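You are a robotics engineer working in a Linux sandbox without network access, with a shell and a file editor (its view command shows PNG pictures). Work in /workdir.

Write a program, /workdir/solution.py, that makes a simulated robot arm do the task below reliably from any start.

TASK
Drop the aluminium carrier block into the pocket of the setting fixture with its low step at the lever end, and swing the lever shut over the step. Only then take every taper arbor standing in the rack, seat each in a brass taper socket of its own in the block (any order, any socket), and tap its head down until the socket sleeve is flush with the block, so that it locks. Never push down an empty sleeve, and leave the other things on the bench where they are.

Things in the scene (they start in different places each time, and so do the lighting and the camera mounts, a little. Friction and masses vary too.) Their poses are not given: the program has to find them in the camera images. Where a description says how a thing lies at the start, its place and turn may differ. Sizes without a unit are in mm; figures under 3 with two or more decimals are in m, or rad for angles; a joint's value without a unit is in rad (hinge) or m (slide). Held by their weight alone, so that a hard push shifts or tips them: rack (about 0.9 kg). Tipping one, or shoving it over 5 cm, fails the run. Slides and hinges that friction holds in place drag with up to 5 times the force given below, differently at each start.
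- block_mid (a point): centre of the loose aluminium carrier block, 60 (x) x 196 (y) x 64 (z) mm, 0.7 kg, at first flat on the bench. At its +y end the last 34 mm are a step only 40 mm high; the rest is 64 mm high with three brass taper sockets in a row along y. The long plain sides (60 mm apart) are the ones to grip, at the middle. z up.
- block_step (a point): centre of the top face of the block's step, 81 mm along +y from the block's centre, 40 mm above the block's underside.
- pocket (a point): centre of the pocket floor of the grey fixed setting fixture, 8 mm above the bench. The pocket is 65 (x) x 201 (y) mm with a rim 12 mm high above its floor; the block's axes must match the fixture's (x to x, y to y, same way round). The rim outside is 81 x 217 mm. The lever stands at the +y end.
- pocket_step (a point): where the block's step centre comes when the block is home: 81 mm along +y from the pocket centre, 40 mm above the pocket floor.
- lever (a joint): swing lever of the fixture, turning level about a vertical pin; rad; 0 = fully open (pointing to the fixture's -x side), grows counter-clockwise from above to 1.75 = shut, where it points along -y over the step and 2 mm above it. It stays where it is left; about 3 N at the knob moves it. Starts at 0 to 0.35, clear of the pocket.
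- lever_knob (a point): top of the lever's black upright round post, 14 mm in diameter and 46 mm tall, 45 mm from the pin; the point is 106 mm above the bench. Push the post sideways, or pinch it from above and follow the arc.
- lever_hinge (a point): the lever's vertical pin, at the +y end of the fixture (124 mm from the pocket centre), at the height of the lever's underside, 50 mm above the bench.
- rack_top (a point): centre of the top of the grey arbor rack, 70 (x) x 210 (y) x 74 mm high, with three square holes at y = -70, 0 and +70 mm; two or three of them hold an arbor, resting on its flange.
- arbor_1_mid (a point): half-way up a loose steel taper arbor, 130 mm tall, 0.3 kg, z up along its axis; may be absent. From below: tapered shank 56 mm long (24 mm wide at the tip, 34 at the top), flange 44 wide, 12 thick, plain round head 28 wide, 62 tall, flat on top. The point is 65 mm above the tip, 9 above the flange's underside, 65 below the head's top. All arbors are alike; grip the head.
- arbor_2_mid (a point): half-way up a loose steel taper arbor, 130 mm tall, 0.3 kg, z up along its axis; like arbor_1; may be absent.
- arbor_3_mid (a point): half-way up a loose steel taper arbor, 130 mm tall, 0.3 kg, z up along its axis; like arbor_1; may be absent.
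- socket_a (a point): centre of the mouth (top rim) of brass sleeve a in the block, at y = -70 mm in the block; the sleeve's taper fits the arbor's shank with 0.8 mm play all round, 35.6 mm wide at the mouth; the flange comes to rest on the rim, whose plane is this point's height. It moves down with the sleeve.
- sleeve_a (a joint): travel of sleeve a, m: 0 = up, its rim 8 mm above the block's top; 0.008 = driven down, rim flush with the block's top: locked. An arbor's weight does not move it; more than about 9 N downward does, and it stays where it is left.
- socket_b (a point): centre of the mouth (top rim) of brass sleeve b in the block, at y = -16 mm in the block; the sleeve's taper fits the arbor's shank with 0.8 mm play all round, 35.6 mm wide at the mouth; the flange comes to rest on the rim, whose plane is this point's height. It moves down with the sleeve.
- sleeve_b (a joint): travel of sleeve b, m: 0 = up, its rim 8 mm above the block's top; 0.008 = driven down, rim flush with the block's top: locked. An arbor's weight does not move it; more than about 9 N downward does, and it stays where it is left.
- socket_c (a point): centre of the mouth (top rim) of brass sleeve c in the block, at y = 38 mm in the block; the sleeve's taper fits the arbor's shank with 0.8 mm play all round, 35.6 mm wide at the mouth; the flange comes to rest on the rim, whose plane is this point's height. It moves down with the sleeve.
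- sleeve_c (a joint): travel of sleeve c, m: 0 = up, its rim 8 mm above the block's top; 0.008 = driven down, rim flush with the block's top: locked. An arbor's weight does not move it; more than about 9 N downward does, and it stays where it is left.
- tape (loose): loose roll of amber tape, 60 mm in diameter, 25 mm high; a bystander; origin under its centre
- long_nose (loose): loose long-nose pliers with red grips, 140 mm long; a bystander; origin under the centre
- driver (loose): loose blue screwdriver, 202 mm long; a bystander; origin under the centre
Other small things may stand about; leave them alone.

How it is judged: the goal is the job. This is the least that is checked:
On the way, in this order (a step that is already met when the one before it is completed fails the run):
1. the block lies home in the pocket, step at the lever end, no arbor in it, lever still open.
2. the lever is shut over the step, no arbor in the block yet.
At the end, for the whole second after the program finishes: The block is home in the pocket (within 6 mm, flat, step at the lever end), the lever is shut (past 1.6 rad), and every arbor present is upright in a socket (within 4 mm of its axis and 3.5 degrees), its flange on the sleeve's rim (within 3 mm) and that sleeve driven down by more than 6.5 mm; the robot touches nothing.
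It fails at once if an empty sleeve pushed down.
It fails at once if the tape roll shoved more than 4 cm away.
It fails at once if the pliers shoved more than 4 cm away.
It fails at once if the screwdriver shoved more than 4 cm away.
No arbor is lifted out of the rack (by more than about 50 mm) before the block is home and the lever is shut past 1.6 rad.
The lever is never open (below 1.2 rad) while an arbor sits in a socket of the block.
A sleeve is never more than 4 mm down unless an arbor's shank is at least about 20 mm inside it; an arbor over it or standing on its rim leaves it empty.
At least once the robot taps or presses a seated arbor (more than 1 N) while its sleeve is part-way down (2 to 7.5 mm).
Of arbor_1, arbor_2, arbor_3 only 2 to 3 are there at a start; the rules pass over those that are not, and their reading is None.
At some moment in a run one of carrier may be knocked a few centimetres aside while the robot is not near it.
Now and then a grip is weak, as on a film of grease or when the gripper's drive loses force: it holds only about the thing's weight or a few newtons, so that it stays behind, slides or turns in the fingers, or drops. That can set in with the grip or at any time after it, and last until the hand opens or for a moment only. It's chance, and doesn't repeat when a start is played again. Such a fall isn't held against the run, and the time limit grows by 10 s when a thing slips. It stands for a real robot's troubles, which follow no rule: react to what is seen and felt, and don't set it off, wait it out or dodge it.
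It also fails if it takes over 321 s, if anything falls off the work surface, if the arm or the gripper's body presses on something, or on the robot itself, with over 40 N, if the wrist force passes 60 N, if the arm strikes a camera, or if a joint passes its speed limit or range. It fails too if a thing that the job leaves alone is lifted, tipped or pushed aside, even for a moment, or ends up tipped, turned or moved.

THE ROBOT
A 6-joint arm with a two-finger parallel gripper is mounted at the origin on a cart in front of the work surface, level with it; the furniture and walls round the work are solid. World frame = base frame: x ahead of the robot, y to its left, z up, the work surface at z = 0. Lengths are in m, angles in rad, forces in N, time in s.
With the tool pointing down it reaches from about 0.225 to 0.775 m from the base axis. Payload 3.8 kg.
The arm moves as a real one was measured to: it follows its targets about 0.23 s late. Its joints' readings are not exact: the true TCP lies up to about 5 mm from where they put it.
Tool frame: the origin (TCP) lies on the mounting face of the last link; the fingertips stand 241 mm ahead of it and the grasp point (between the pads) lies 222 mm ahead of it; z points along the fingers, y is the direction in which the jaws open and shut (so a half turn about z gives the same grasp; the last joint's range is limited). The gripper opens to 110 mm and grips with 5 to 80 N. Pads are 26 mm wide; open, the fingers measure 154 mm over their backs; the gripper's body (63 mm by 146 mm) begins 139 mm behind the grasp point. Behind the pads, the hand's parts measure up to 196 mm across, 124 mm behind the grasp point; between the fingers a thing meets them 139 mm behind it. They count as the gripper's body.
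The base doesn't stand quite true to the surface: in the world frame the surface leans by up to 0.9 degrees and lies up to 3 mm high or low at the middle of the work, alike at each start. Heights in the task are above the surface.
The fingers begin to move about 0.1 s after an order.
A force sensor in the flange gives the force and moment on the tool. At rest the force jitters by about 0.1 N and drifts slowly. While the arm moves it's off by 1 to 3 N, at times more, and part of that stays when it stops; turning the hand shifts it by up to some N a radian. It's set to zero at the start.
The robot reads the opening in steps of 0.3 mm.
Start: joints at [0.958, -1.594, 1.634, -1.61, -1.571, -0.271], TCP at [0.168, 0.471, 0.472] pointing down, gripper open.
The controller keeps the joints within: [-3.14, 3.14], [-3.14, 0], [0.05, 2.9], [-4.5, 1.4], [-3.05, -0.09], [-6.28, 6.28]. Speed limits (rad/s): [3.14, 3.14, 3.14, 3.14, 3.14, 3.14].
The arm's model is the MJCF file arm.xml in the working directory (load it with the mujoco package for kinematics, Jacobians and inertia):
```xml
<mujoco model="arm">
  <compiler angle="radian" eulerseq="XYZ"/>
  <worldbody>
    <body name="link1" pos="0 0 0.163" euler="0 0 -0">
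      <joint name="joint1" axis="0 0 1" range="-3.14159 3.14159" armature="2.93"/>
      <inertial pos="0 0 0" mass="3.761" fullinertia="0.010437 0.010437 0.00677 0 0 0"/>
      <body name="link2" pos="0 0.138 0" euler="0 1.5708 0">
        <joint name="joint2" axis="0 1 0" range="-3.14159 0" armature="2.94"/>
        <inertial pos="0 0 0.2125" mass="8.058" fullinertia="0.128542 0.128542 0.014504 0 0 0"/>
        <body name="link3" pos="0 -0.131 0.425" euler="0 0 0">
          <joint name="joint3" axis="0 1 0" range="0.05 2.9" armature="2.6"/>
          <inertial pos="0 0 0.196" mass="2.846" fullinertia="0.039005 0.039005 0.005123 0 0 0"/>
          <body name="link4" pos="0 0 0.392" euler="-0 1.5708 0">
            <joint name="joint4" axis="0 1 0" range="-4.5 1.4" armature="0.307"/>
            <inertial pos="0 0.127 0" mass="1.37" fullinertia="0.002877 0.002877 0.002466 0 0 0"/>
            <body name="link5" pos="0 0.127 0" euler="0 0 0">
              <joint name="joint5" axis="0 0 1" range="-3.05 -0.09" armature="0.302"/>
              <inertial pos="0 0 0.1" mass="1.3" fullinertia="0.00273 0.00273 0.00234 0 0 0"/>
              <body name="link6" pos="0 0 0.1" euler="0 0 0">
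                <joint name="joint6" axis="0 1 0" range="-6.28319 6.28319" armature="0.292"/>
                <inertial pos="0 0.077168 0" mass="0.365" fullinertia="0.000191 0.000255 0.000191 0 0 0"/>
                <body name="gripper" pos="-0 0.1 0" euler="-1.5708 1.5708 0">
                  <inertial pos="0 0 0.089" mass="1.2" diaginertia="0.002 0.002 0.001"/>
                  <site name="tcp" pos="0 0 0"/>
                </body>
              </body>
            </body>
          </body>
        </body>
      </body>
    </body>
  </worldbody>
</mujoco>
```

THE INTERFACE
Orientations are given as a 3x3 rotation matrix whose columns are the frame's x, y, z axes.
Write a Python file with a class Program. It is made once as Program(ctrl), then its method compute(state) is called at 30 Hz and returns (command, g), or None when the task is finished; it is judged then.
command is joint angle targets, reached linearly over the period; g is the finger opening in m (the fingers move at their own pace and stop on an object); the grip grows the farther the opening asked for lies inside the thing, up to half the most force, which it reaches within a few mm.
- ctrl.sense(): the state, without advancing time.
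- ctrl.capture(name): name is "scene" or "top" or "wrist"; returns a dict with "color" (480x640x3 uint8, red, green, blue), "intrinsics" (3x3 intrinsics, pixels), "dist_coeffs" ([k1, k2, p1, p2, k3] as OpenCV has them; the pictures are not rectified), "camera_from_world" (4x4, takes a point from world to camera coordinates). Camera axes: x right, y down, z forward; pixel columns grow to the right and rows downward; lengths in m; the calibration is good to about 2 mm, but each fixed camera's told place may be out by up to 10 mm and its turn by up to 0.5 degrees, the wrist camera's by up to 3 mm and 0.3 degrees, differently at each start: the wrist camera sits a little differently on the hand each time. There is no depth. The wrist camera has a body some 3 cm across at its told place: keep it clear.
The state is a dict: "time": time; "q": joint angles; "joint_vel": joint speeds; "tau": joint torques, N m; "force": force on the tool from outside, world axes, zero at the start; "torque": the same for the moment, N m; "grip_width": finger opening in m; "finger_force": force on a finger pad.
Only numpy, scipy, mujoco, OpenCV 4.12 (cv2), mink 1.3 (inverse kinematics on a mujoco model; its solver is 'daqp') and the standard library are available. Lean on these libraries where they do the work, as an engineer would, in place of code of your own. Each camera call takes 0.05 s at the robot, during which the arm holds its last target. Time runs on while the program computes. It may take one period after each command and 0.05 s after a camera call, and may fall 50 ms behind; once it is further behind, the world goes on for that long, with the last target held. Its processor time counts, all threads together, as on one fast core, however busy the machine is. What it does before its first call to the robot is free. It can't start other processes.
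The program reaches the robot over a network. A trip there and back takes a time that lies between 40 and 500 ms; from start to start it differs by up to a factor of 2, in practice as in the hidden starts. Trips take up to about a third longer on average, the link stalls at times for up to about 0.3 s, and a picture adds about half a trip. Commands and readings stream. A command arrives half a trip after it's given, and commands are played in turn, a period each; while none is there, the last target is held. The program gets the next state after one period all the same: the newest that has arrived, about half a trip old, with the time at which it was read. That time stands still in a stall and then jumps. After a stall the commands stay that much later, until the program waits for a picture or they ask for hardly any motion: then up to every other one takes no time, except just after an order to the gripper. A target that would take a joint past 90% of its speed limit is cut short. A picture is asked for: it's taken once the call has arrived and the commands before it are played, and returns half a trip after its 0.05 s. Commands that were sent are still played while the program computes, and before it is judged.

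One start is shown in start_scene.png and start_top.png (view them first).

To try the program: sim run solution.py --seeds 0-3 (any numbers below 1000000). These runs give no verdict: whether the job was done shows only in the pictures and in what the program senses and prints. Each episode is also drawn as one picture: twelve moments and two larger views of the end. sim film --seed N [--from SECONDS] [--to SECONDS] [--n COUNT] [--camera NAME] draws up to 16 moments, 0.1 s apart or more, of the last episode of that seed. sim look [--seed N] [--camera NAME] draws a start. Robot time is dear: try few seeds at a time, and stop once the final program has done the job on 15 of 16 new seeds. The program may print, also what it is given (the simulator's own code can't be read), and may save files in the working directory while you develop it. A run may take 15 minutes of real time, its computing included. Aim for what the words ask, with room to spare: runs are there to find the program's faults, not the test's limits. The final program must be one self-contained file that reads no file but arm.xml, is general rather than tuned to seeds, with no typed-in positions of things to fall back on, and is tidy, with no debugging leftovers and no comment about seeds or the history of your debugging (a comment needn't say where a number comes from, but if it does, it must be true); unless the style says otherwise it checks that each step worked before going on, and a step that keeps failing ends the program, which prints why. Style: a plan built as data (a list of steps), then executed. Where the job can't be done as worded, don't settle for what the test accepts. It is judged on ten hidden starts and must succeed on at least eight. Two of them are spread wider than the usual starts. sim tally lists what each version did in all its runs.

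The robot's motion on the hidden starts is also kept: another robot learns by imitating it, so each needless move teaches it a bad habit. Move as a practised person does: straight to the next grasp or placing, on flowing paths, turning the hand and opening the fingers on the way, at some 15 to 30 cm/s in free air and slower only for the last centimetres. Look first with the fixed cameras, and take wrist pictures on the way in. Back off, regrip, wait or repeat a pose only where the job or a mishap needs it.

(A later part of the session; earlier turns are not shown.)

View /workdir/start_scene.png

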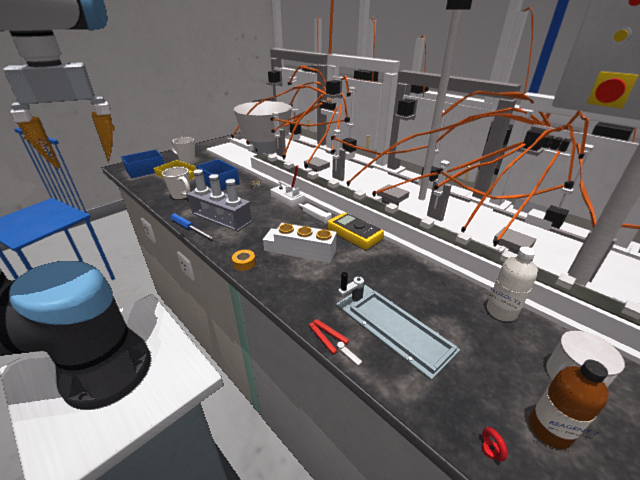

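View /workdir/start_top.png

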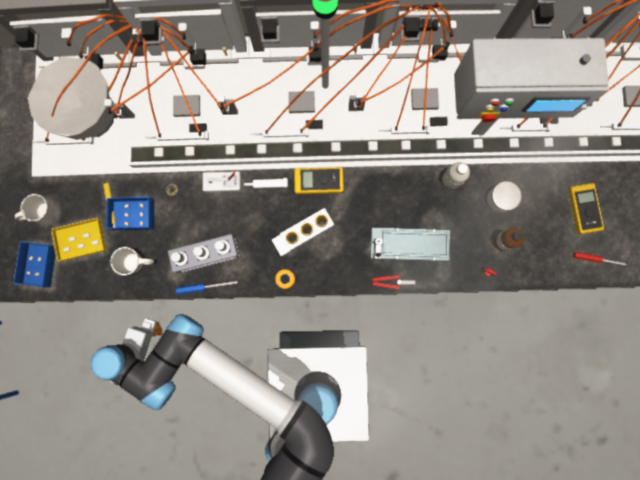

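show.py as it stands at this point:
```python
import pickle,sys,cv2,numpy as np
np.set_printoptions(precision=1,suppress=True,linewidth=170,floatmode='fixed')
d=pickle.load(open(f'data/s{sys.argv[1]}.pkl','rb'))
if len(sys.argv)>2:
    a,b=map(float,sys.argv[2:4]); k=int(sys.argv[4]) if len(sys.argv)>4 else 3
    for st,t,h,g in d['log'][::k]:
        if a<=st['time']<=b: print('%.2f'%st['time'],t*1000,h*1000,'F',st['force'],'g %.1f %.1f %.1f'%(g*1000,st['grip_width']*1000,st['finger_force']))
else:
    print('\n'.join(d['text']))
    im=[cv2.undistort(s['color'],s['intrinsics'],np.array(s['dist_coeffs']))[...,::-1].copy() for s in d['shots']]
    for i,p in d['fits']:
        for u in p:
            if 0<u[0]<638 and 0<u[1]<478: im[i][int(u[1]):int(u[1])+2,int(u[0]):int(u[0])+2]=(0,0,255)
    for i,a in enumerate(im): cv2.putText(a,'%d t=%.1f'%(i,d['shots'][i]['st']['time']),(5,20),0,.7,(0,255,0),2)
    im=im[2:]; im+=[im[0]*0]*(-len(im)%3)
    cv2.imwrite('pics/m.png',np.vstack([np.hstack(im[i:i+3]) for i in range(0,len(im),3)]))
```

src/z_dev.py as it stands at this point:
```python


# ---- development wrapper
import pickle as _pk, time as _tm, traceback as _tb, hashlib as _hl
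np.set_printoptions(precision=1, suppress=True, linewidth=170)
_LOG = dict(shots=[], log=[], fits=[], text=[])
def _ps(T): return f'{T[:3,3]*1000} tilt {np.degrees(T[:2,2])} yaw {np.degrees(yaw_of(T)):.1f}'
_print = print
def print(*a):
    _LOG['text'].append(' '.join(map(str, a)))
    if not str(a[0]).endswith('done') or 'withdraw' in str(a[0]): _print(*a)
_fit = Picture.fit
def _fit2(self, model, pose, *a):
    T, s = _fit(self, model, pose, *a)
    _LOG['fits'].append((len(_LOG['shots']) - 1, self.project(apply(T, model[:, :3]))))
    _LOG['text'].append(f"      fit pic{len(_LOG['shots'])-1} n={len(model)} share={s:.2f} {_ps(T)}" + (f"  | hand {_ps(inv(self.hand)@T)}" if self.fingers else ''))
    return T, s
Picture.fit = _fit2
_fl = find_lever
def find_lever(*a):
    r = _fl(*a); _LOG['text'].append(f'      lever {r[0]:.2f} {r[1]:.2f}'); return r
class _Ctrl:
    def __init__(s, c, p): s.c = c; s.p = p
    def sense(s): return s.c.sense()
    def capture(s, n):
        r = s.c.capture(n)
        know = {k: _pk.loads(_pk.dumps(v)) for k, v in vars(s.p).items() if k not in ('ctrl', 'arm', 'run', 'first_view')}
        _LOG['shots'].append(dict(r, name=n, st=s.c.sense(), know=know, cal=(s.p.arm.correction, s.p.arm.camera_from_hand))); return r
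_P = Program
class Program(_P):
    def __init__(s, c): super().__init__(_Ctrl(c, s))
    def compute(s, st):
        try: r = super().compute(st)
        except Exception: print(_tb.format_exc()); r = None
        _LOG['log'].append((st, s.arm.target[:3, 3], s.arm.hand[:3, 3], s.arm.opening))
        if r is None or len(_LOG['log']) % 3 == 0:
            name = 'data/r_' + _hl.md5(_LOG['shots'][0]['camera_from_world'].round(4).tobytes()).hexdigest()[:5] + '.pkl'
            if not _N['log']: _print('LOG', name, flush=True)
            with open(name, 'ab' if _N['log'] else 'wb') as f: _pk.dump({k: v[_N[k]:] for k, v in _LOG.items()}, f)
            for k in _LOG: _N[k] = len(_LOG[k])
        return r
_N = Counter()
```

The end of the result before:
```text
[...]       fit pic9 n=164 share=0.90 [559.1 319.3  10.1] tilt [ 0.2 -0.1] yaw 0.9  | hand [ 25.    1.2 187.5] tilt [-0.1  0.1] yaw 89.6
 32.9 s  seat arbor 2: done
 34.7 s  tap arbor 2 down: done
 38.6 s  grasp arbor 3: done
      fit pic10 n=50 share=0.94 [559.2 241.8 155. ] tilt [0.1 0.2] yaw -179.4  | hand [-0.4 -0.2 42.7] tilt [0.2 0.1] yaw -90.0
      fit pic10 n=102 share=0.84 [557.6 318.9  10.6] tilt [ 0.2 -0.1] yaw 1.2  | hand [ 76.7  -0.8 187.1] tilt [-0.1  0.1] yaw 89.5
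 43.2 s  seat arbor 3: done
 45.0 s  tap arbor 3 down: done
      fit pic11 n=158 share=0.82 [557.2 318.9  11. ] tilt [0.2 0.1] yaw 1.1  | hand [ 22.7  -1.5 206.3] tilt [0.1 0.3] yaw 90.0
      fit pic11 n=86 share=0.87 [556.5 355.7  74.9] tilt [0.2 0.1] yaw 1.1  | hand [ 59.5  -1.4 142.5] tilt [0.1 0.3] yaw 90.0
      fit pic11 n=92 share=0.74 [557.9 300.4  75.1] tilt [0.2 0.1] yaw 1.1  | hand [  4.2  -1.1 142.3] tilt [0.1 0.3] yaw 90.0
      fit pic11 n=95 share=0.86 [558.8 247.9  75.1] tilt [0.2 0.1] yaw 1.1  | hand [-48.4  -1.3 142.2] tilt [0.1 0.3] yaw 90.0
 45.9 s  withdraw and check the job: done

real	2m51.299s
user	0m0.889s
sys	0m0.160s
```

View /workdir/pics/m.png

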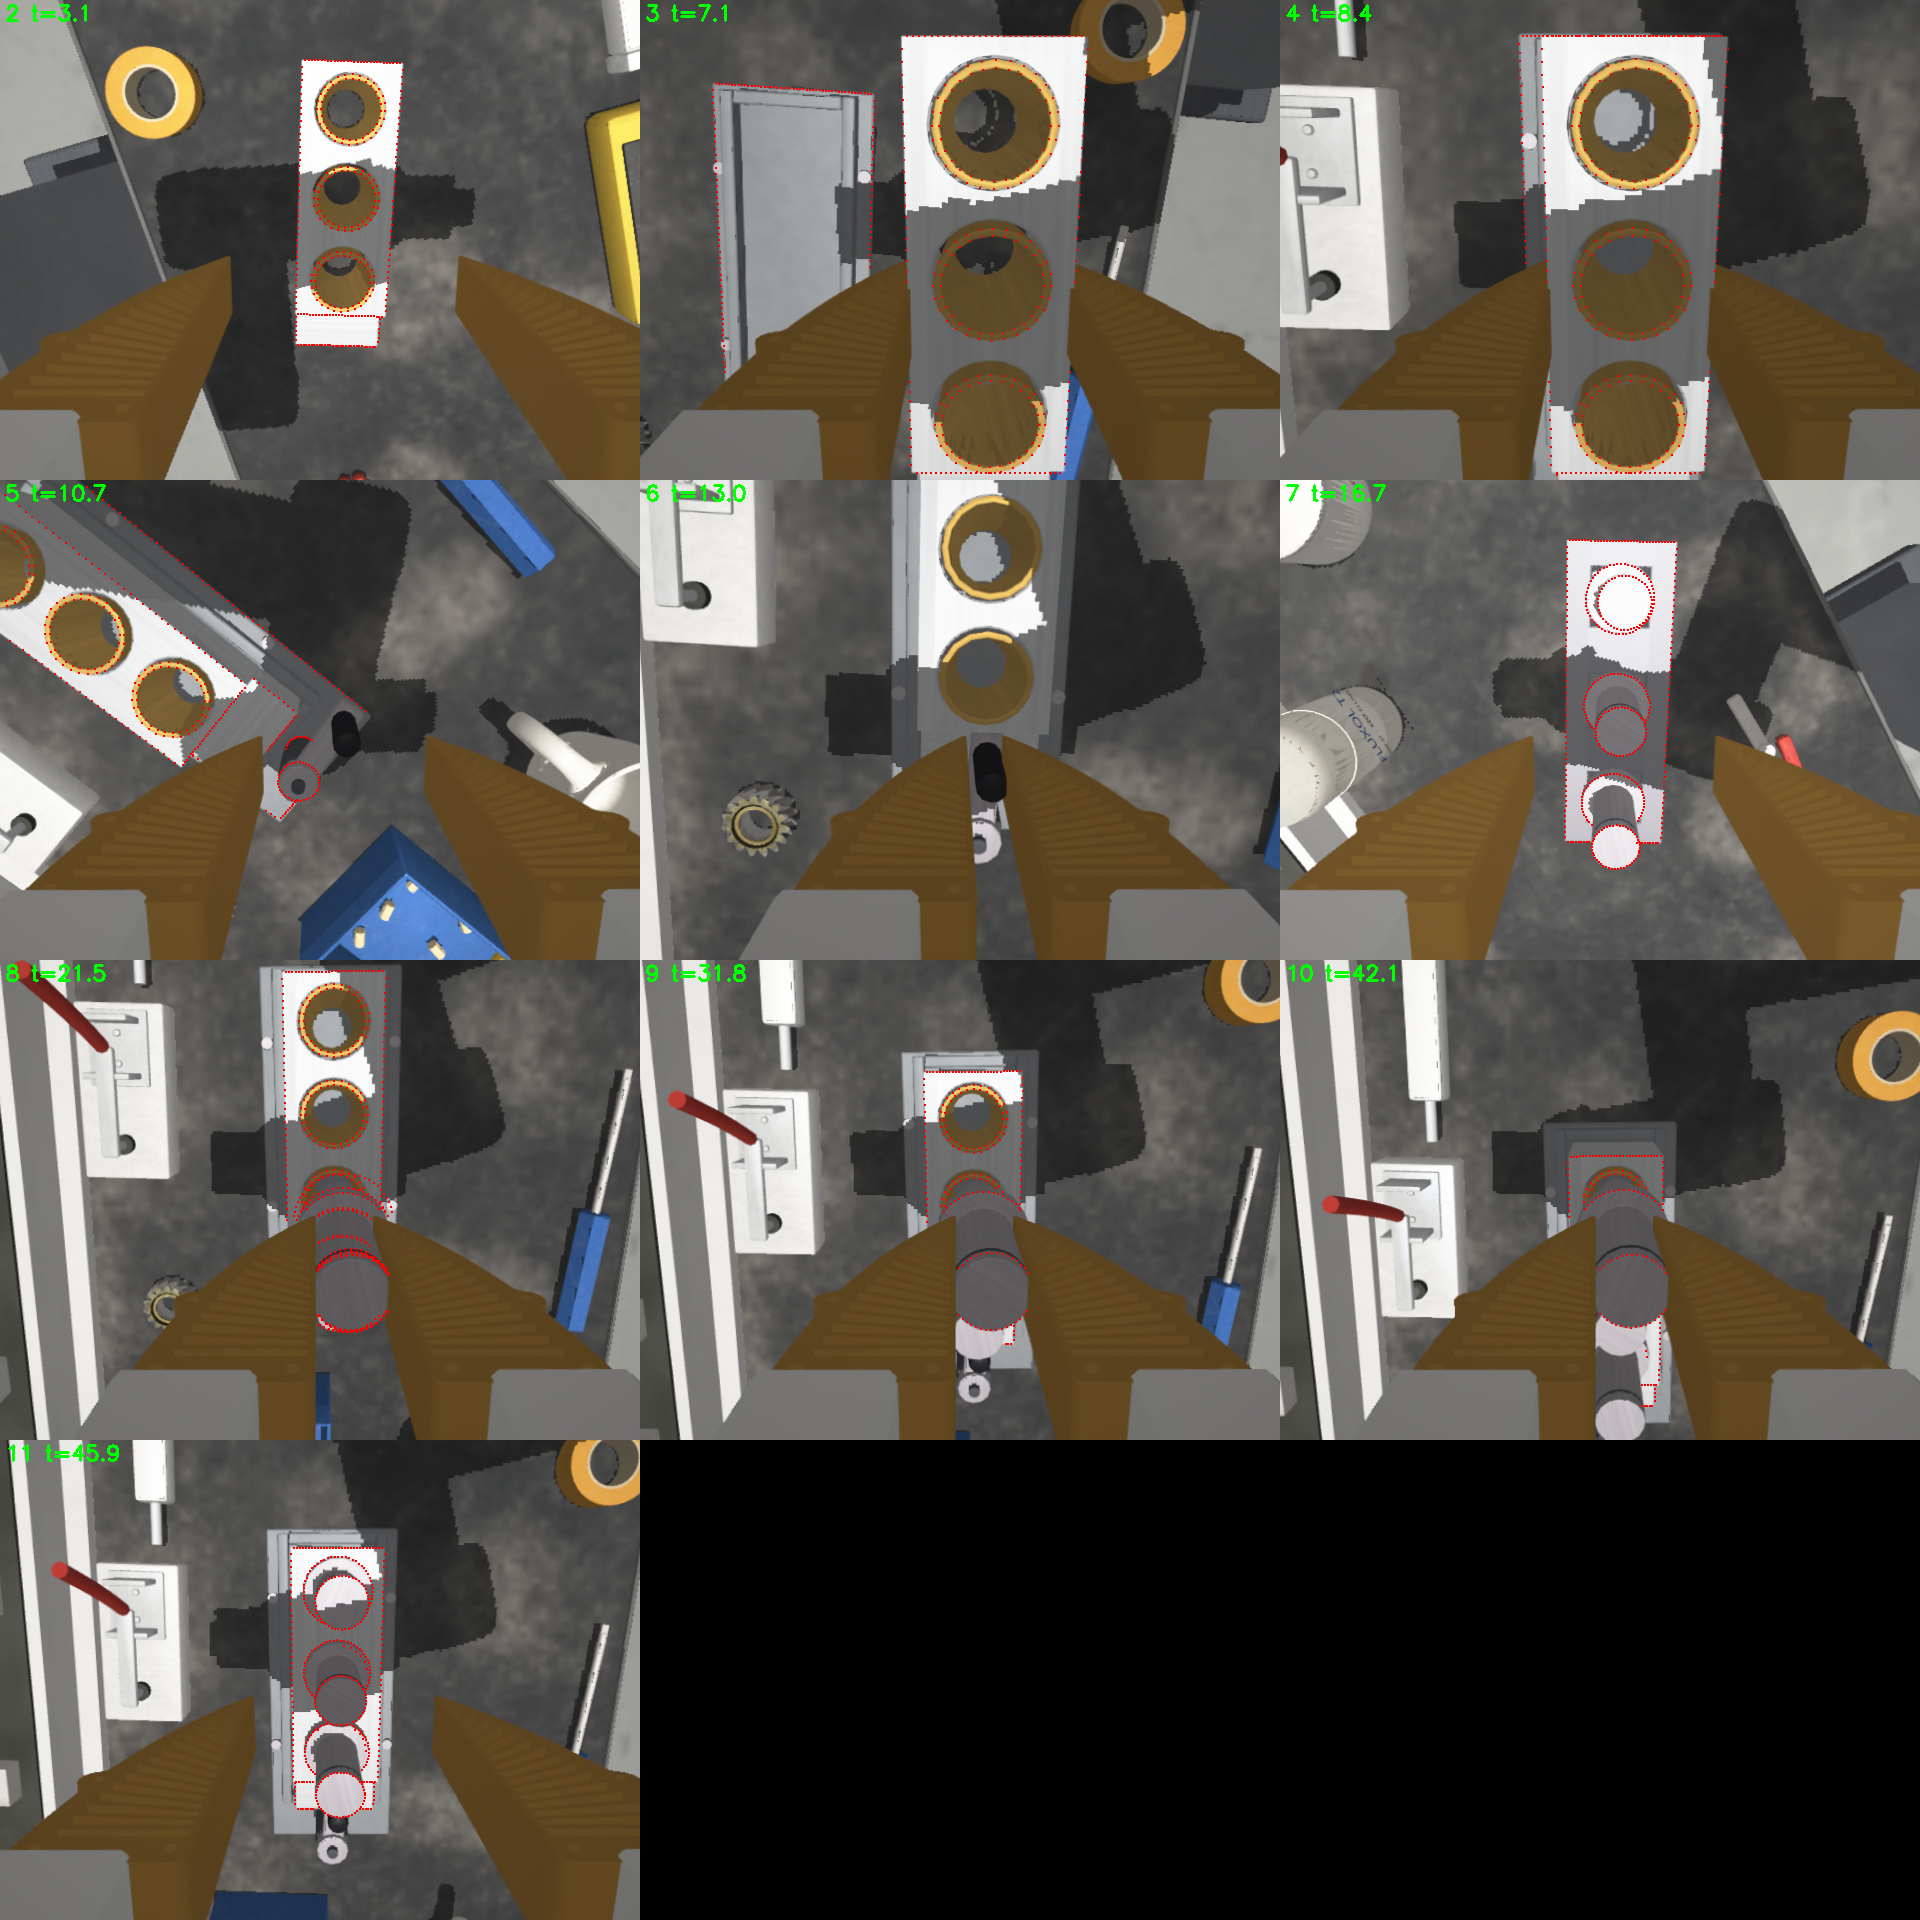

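```bash
cd /workdir; python show.py 2 | tail -12; python show.py 2 8.8 10 2; ls -t pics | head -6; python - <<'E'
import cv2,glob,os,numpy as np
im=[cv2.imread(max(glob.glob(f'/workdir/pics/film_*_{s}.png'),key=os.path.getmtime))[675:] for s in (1,2,4)]
cv2.imwrite('/workdir/pics/m2.png',np.vstack(im))
E
sim film --seed 4 --from 20.5 --to 24 --n 12
```

View /workdir/pics/m.png

View /workdir/pics/m2.png

```text
      fit pic2 n=356 share=0.99 [514.   53.4   0.5] tilt [ 0.5 -0. ] yaw -88.0  | hand [  3.9 -11.7 190.1] tilt [-0.5 -0.1] yaw -89.6
  4.6 s  grasp the block: done
  6.4 s  drop the block into the pocket: it slipped out of the fingers
      fit pic3 n=269 share=0.81 [426.7 -67.1   9.7] tilt [0.2 0.2] yaw -44.3  | hand [-93.7 -55.8 204.1] tilt [-0.2 -0.2] yaw -56.1
  7.2 s  find the block again: done
      fit pic4 n=356 share=0.58 [426.4 -67.1   7. ] tilt [0.5 0.5] yaw -44.7  | hand [ -6.7   0.3 194.1] tilt [-0.7  0. ] yaw -87.0
      fit pic4 n=356 share=0.90 [426.2 -71.5   6. ] tilt [0.9 4.6] yaw -44.5  | hand [ -3.4  -2.5 195.1] tilt [-4.   2.5] yaw -87.2
      fit pic4 n=356 share=0.90 [426.2 -71.5   6. ] tilt [0.8 4.7] yaw -44.5  | hand [ -3.3  -2.5 195.1] tilt [-4.1  2.5] yaw -87.2
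      fit pic4 n=356 share=0.90 [426.2 -71.5   6. ] tilt [0.9 4.6] yaw -44.5  | hand [ -3.4  -2.5 195.1] tilt [-4.   2.5] yaw -87.2
      fit pic4 n=356 share=0.90 [426.2 -71.5   6. ] tilt [0.8 4.7] yaw -44.5  | hand [ -3.3  -2.5 195.1] tilt [-4.1  2.5] yaw -87.2
      fit pic4 n=356 share=0.90 [426.2 -71.5   6. ] tilt [0.9 4.6] yaw -44.5  | hand [ -3.4  -2.5 195.1] tilt [-4.   2.5] yaw -87.2
      fit pic4 n=356 share=0.90 [426.2 -71.5   6. ] tilt [0.8 4.7] yaw -44.5  | hand [ -3.3  -2.5 195.1] tilt [-4.1  2.5] yaw -87.2
8.86 [414.3 -80.6 170.4] [426.1 -67.8 197.8] F [-0.3 -0.6  1.0] g 76.0 79.0 0.0
8.93 [411.6 -83.6 154.3] [424.0 -70.2 194.4] F [-0.2 -0.3  1.0] g 76.0 76.7 0.0
8.99 [410.3 -85.0 136.6] [420.9 -73.8 187.8] F [-1.3 -0.8  2.1] g 76.0 76.2 0.0
9.06 [410.0 -85.3 118.1] [417.5 -77.8 177.5] F [-0.6 -1.5  1.9] g 76.0 76.2 0.0
9.12 [410.0 -85.3 100.2] [414.6 -81.1 164.0] F [-0.4 -2.4  0.6] g 76.0 76.2 0.0
9.19 [410.0 -85.3  83.9] [412.7 -83.4 148.1] F [-0.3 -0.9 -0.1] g 76.0 75.9 0.0
9.26 [410.0 -85.3  70.2] [411.7 -84.6 131.0] F [-0.5 -1.0 -0.3] g 76.0 75.9 0.0
m.png
film_13_4.png
film_13_3.png
film_13_2.png
film_13_1.png
part_1_3.png
picture: /workdir/pics/part_2_4.png
```

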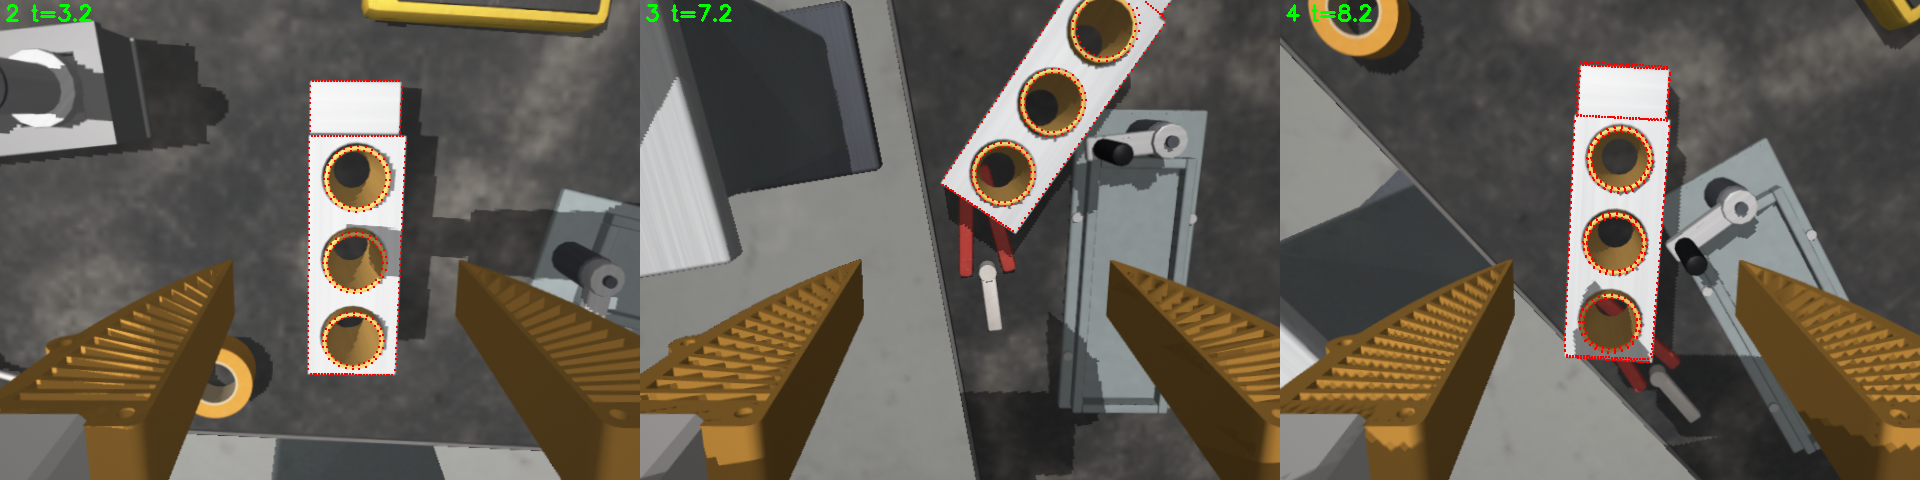

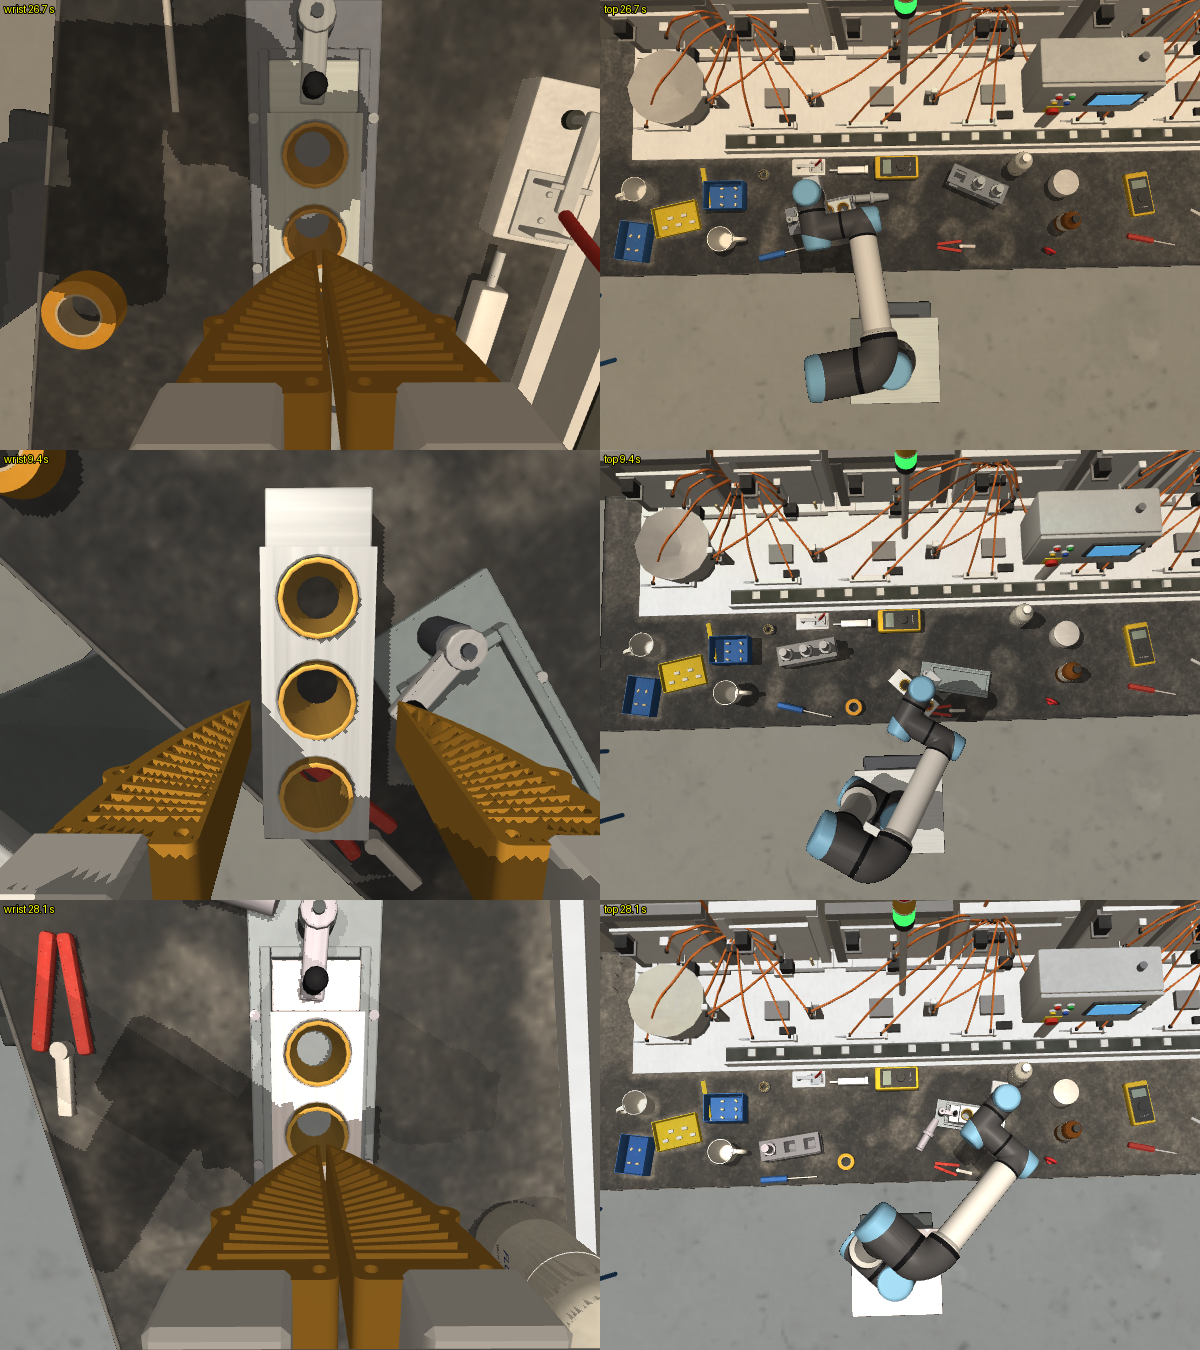

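```bash
cd /workdir; cat > off.py <<'E'
import pickle,glob,time,sys
exec(''.join(open(f'/workdir/src/{n}.py').read() for n in ('a_head','b_vision','c_arm','d_task')))
np.set_printoptions(precision=1,suppress=True,linewidth=190)
def ps(T): return f'{T[:3,3]*1000} tilt {np.degrees(T[:2,2])} yaw {np.degrees(yaw_of(T)):.1f}'
def load(f): return pickle.load(open(f,'rb'))
def at(sh):
    P=Program.__new__(Program); vars(P).update(pickle.loads(pickle.dumps(sh['know'])))
    return P,(Picture(sh,*sh['cal'],sh['st']['grip_width']) if sh['name']=='wrist' else Picture(sh))
E
cat > t7.py <<'E'
from off import *
ims=[]
for f in ('keep/a1.pkl','keep/a2.pkl','keep/a4.pkl','data/s3.pkl'):
    for sh in load(f)['shots']:
        if abs(sh['st']['grip_width']-.0255)<.002 and sh['know']['held'] is not None:
            P,p=at(sh); T=p.hand@P.held
            T,s=p.fit(p.in_sight(ARBOR_EDGES,T,[('arbor',T)]),T,(.0005,.001,.001,.002,.002,.002),(3,2))
            z=np.arange(.064,.0761,.0005); d=unit((apply(inv(T),p.eye))*[1,1,0])
            print(ps(inv(p.hand)@T),round(s,2),sample(p.color[...,1],p.project(apply(T,z[:,None]*UP+d*HEAD_R*FACETED))[None])[0].round())
            ims.append(cv2.resize((p.color[190:400,270:420,::-1]*1.6).clip(0,255).astype(np.uint8),None,fx=2.5,fy=2.5,interpolation=cv2.INTER_CUBIC))
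cv2.imwrite('pics/m.png',np.vstack([np.hstack(ims[:5]),np.hstack(ims[-5:])]))
E
python t7.py; python show.py 3 23 25 1 | awk 'NR%2'
```

View /workdir/pics/m.png

```text
[-0.9 -0.  41.5] tilt [-0.1 -0.1] yaw 90.0 0.96 [ 74.  63.  58.  59.  64.  79.  89.  92.  94.  93.  93.  94.  94.  94.  94.  94.  94.  95.  96. 104. 112. 119. 123. 121. 120.]
[-0.3  0.  41.5] tilt [-0.1 -0.1] yaw 90.0 0.98 [ 66.  58.  53.  52.  56.  61.  71.  78.  82.  84.  84.  84.  84.  84.  85.  85.  85.  85.  85.  88.  96. 104. 112. 114. 114.]
[-0.1 -0.  41.6] tilt [-0.1 -0.1] yaw 90.0 0.96 [ 70.  59.  52.  53.  56.  66.  77.  81.  84.  84.  85.  85.  85.  85.  84.  85.  85.  86.  87.  90.  96. 107. 114. 114. 113.]
[ 0.2 -0.  40.9] tilt [0.2 0. ] yaw -90.0 0.96 [ 87.  72.  59.  54.  58.  68.  88. 101. 107. 111. 112. 113. 112. 112. 112. 112. 111. 111. 112. 121. 133. 165. 190. 190. 186.]
[-1.2  0.1 40.3] tilt [0.1 0. ] yaw -90.0 0.22 [ 98. 112. 114. 116. 116. 115. 115. 115. 115. 115. 114. 116. 122. 135. 162. 181. 190. 192. 187. 184. 183. 182. 182. 183. 182.]
[-0.1 -0.  40.1] tilt [0.2 0. ] yaw -90.0 0.86 [ 92.  78.  65.  57.  62.  70.  85.  98. 108. 113. 114. 114. 114. 115. 114. 113. 110. 105. 101. 111. 126. 154. 180. 192. 196.]
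[-0.6  0.  40.9] tilt [ 0.1 -0. ] yaw -90.0 0.98 [ 67.  58.  49.  49.  52.  58.  66.  70.  73.  74.  74.  74.  74.  74.  74.  74.  74.  74.  75.  76.  84.  95. 111. 124. 123.]
[-0.4 -0.  40.4] tilt [ 0.1 -0. ] yaw -90.0 1.0 [ 64.  54.  46.  47.  49.  55.  61.  67.  72.  74.  74.  74.  74.  74.  74.  74.  74.  74.  74.  76.  79.  91. 111. 122. 124.]
[ 0.5 -0.1 41.1] tilt [0.1 0.1] yaw -90.0 0.96 [71. 54. 46. 42. 43. 46. 58. 73. 80. 81. 82. 82. 82. 82. 82. 82. 82. 82. 82. 83. 86. 91. 95. 97. 95.]
[ 0.3 -0.2 41.3] tilt [0.1 0.1] yaw -90.0 0.94 [71. 59. 51. 44. 44. 45. 56. 72. 78. 81. 81. 82. 82. 82. 82. 81. 81. 82. 82. 82. 86. 91. 94. 97. 95.]
[-0.8 -0.1 41.4] tilt [0.1 0.1] yaw -90.0 0.9 [69. 56. 50. 44. 45. 46. 60. 77. 81. 83. 83. 83. 83. 83. 83. 83. 83. 83. 84. 84. 89. 94. 96. 98. 96.]
23.03 [558.3 358.3 170.5] [557.5 359.7 122.0] F [-1.5 -3.2 -2.0] g 40.0 39.9 0.0
23.09 [558.4 358.0 180.8] [557.5 359.5 128.9] F [-2.5 -2.7 -2.8] g 40.0 39.9 0.0
23.16 [558.4 357.9 184.8] [557.8 359.2 141.2] F [-1.6 -3.6 -1.7] g 40.0 39.9 0.0
23.22 [558.5 357.9 185.5] [558.2 358.9 154.0] F [-1.5 -3.5  0.2] g 40.0 39.9 0.0
23.30 [558.5 357.9 185.5] [558.8 358.5 170.1] F [-0.8 -3.3  0.8] g 4.0 39.9 0.0
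23.37 [558.5 357.9 185.5] [558.9 358.2 178.0] F [-1.6 -3.9  1.0] g 4.0 39.9 0.0
23.43 [558.5 357.9 185.2] [558.8 358.0 181.6] F [-1.7 -3.3 -0.3] g 4.0 39.9 0.0
23.50 [558.5 357.9 183.8] [558.6 357.9 183.7] F [-1.7 -3.4 -0.7] g 4.0 30.9 0.0
23.57 [558.5 357.9 181.5] [558.5 357.9 184.6] F [-1.9 -3.1 -0.7] g 4.0 12.1 0.0
23.62 [558.5 357.9 178.8] [558.5 357.9 184.9] F [-1.7 -3.1 -0.7] g 4.0 6.5 0.0
23.69 [558.5 357.9 176.2] [558.5 357.9 184.9] F [-2.1 -3.3 -0.4] g 4.0 4.5 0.0
23.77 [558.5 357.9 173.5] [558.5 357.9 184.1] F [-2.2 -3.3 -0.3] g 4.0 4.2 0.0
23.82 [558.5 357.9 170.8] [558.5 357.8 182.8] F [-1.9 -3.0  0.1] g 4.0 3.9 0.0
23.89 [558.5 357.9 168.2] [558.5 357.9 181.0] F [-1.7 -2.7  0.1] g 4.0 3.9 0.0
23.96 [558.5 357.9 165.8] [558.5 357.9 178.8] F [-1.9 -3.1  0.1] g 4.0 3.9 0.0
24.03 [558.5 357.9 164.4] [558.5 357.9 176.1] F [-1.5 -3.0 -0.1] g 4.0 3.9 0.0
24.10 [558.5 357.9 164.0] [558.5 357.9 173.5] F [-1.9 -3.0 -0.1] g 4.0 3.9 0.0
24.17 [558.5 357.9 164.0] [558.5 357.8 171.0] F [-2.0 -3.7 -0.3] g 4.0 3.9 0.0
24.23 [558.5 357.9 164.0] [558.8 358.0 169.3] F [-3.2 -3.4  8.9] g 4.0 3.9 4.3
24.30 [558.5 357.9 164.0] [558.8 358.0 167.8] F [-3.4 -3.4  8.3] g 4.0 3.9 4.3
24.36 [558.5 357.9 164.0] [558.9 358.0 166.9] F [-3.8 -3.8 14.5] g 4.0 3.9 7.5
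24.43 [558.5 357.9 164.0] [559.0 358.1 166.7] F [-4.8 -4.1 17.9] g 4.0 3.9 9.0
24.49 [558.5 357.9 164.2] [559.2 358.1 166.6] F [-5.1 -4.4 19.9] g 4.0 3.9 9.9
24.57 [558.5 357.9 165.9] [559.2 358.2 166.5] F [-5.3 -4.5 21.0] g 4.0 3.9 10.5
24.62 [558.4 357.4 170.2] [559.2 358.2 166.5] F [-5.3 -4.6 21.4] g 4.0 3.9 10.8
24.70 [558.2 355.2 177.3] [559.2 358.2 166.6] F [-5.0 -4.7 20.3] g 4.0 3.9 10.2
24.77 [557.7 349.6 185.6] [559.0 358.1 167.1] F [-3.9 -4.2 11.1] g 4.0 3.9 5.9
24.82 [556.9 339.3 192.2] [558.5 357.8 168.4] F [-1.9 -2.6 -1.8] g 50.0 3.9 0.0
24.89 [555.6 324.7 196.1] [558.2 356.5 172.2] F [-2.2 -2.4 -1.6] g 50.0 3.9 0.0
24.97 [554.1 307.4 197.4] [557.9 352.6 179.5] F [-2.0 -1.1 -0.5] g 50.0 3.9 0.0
```

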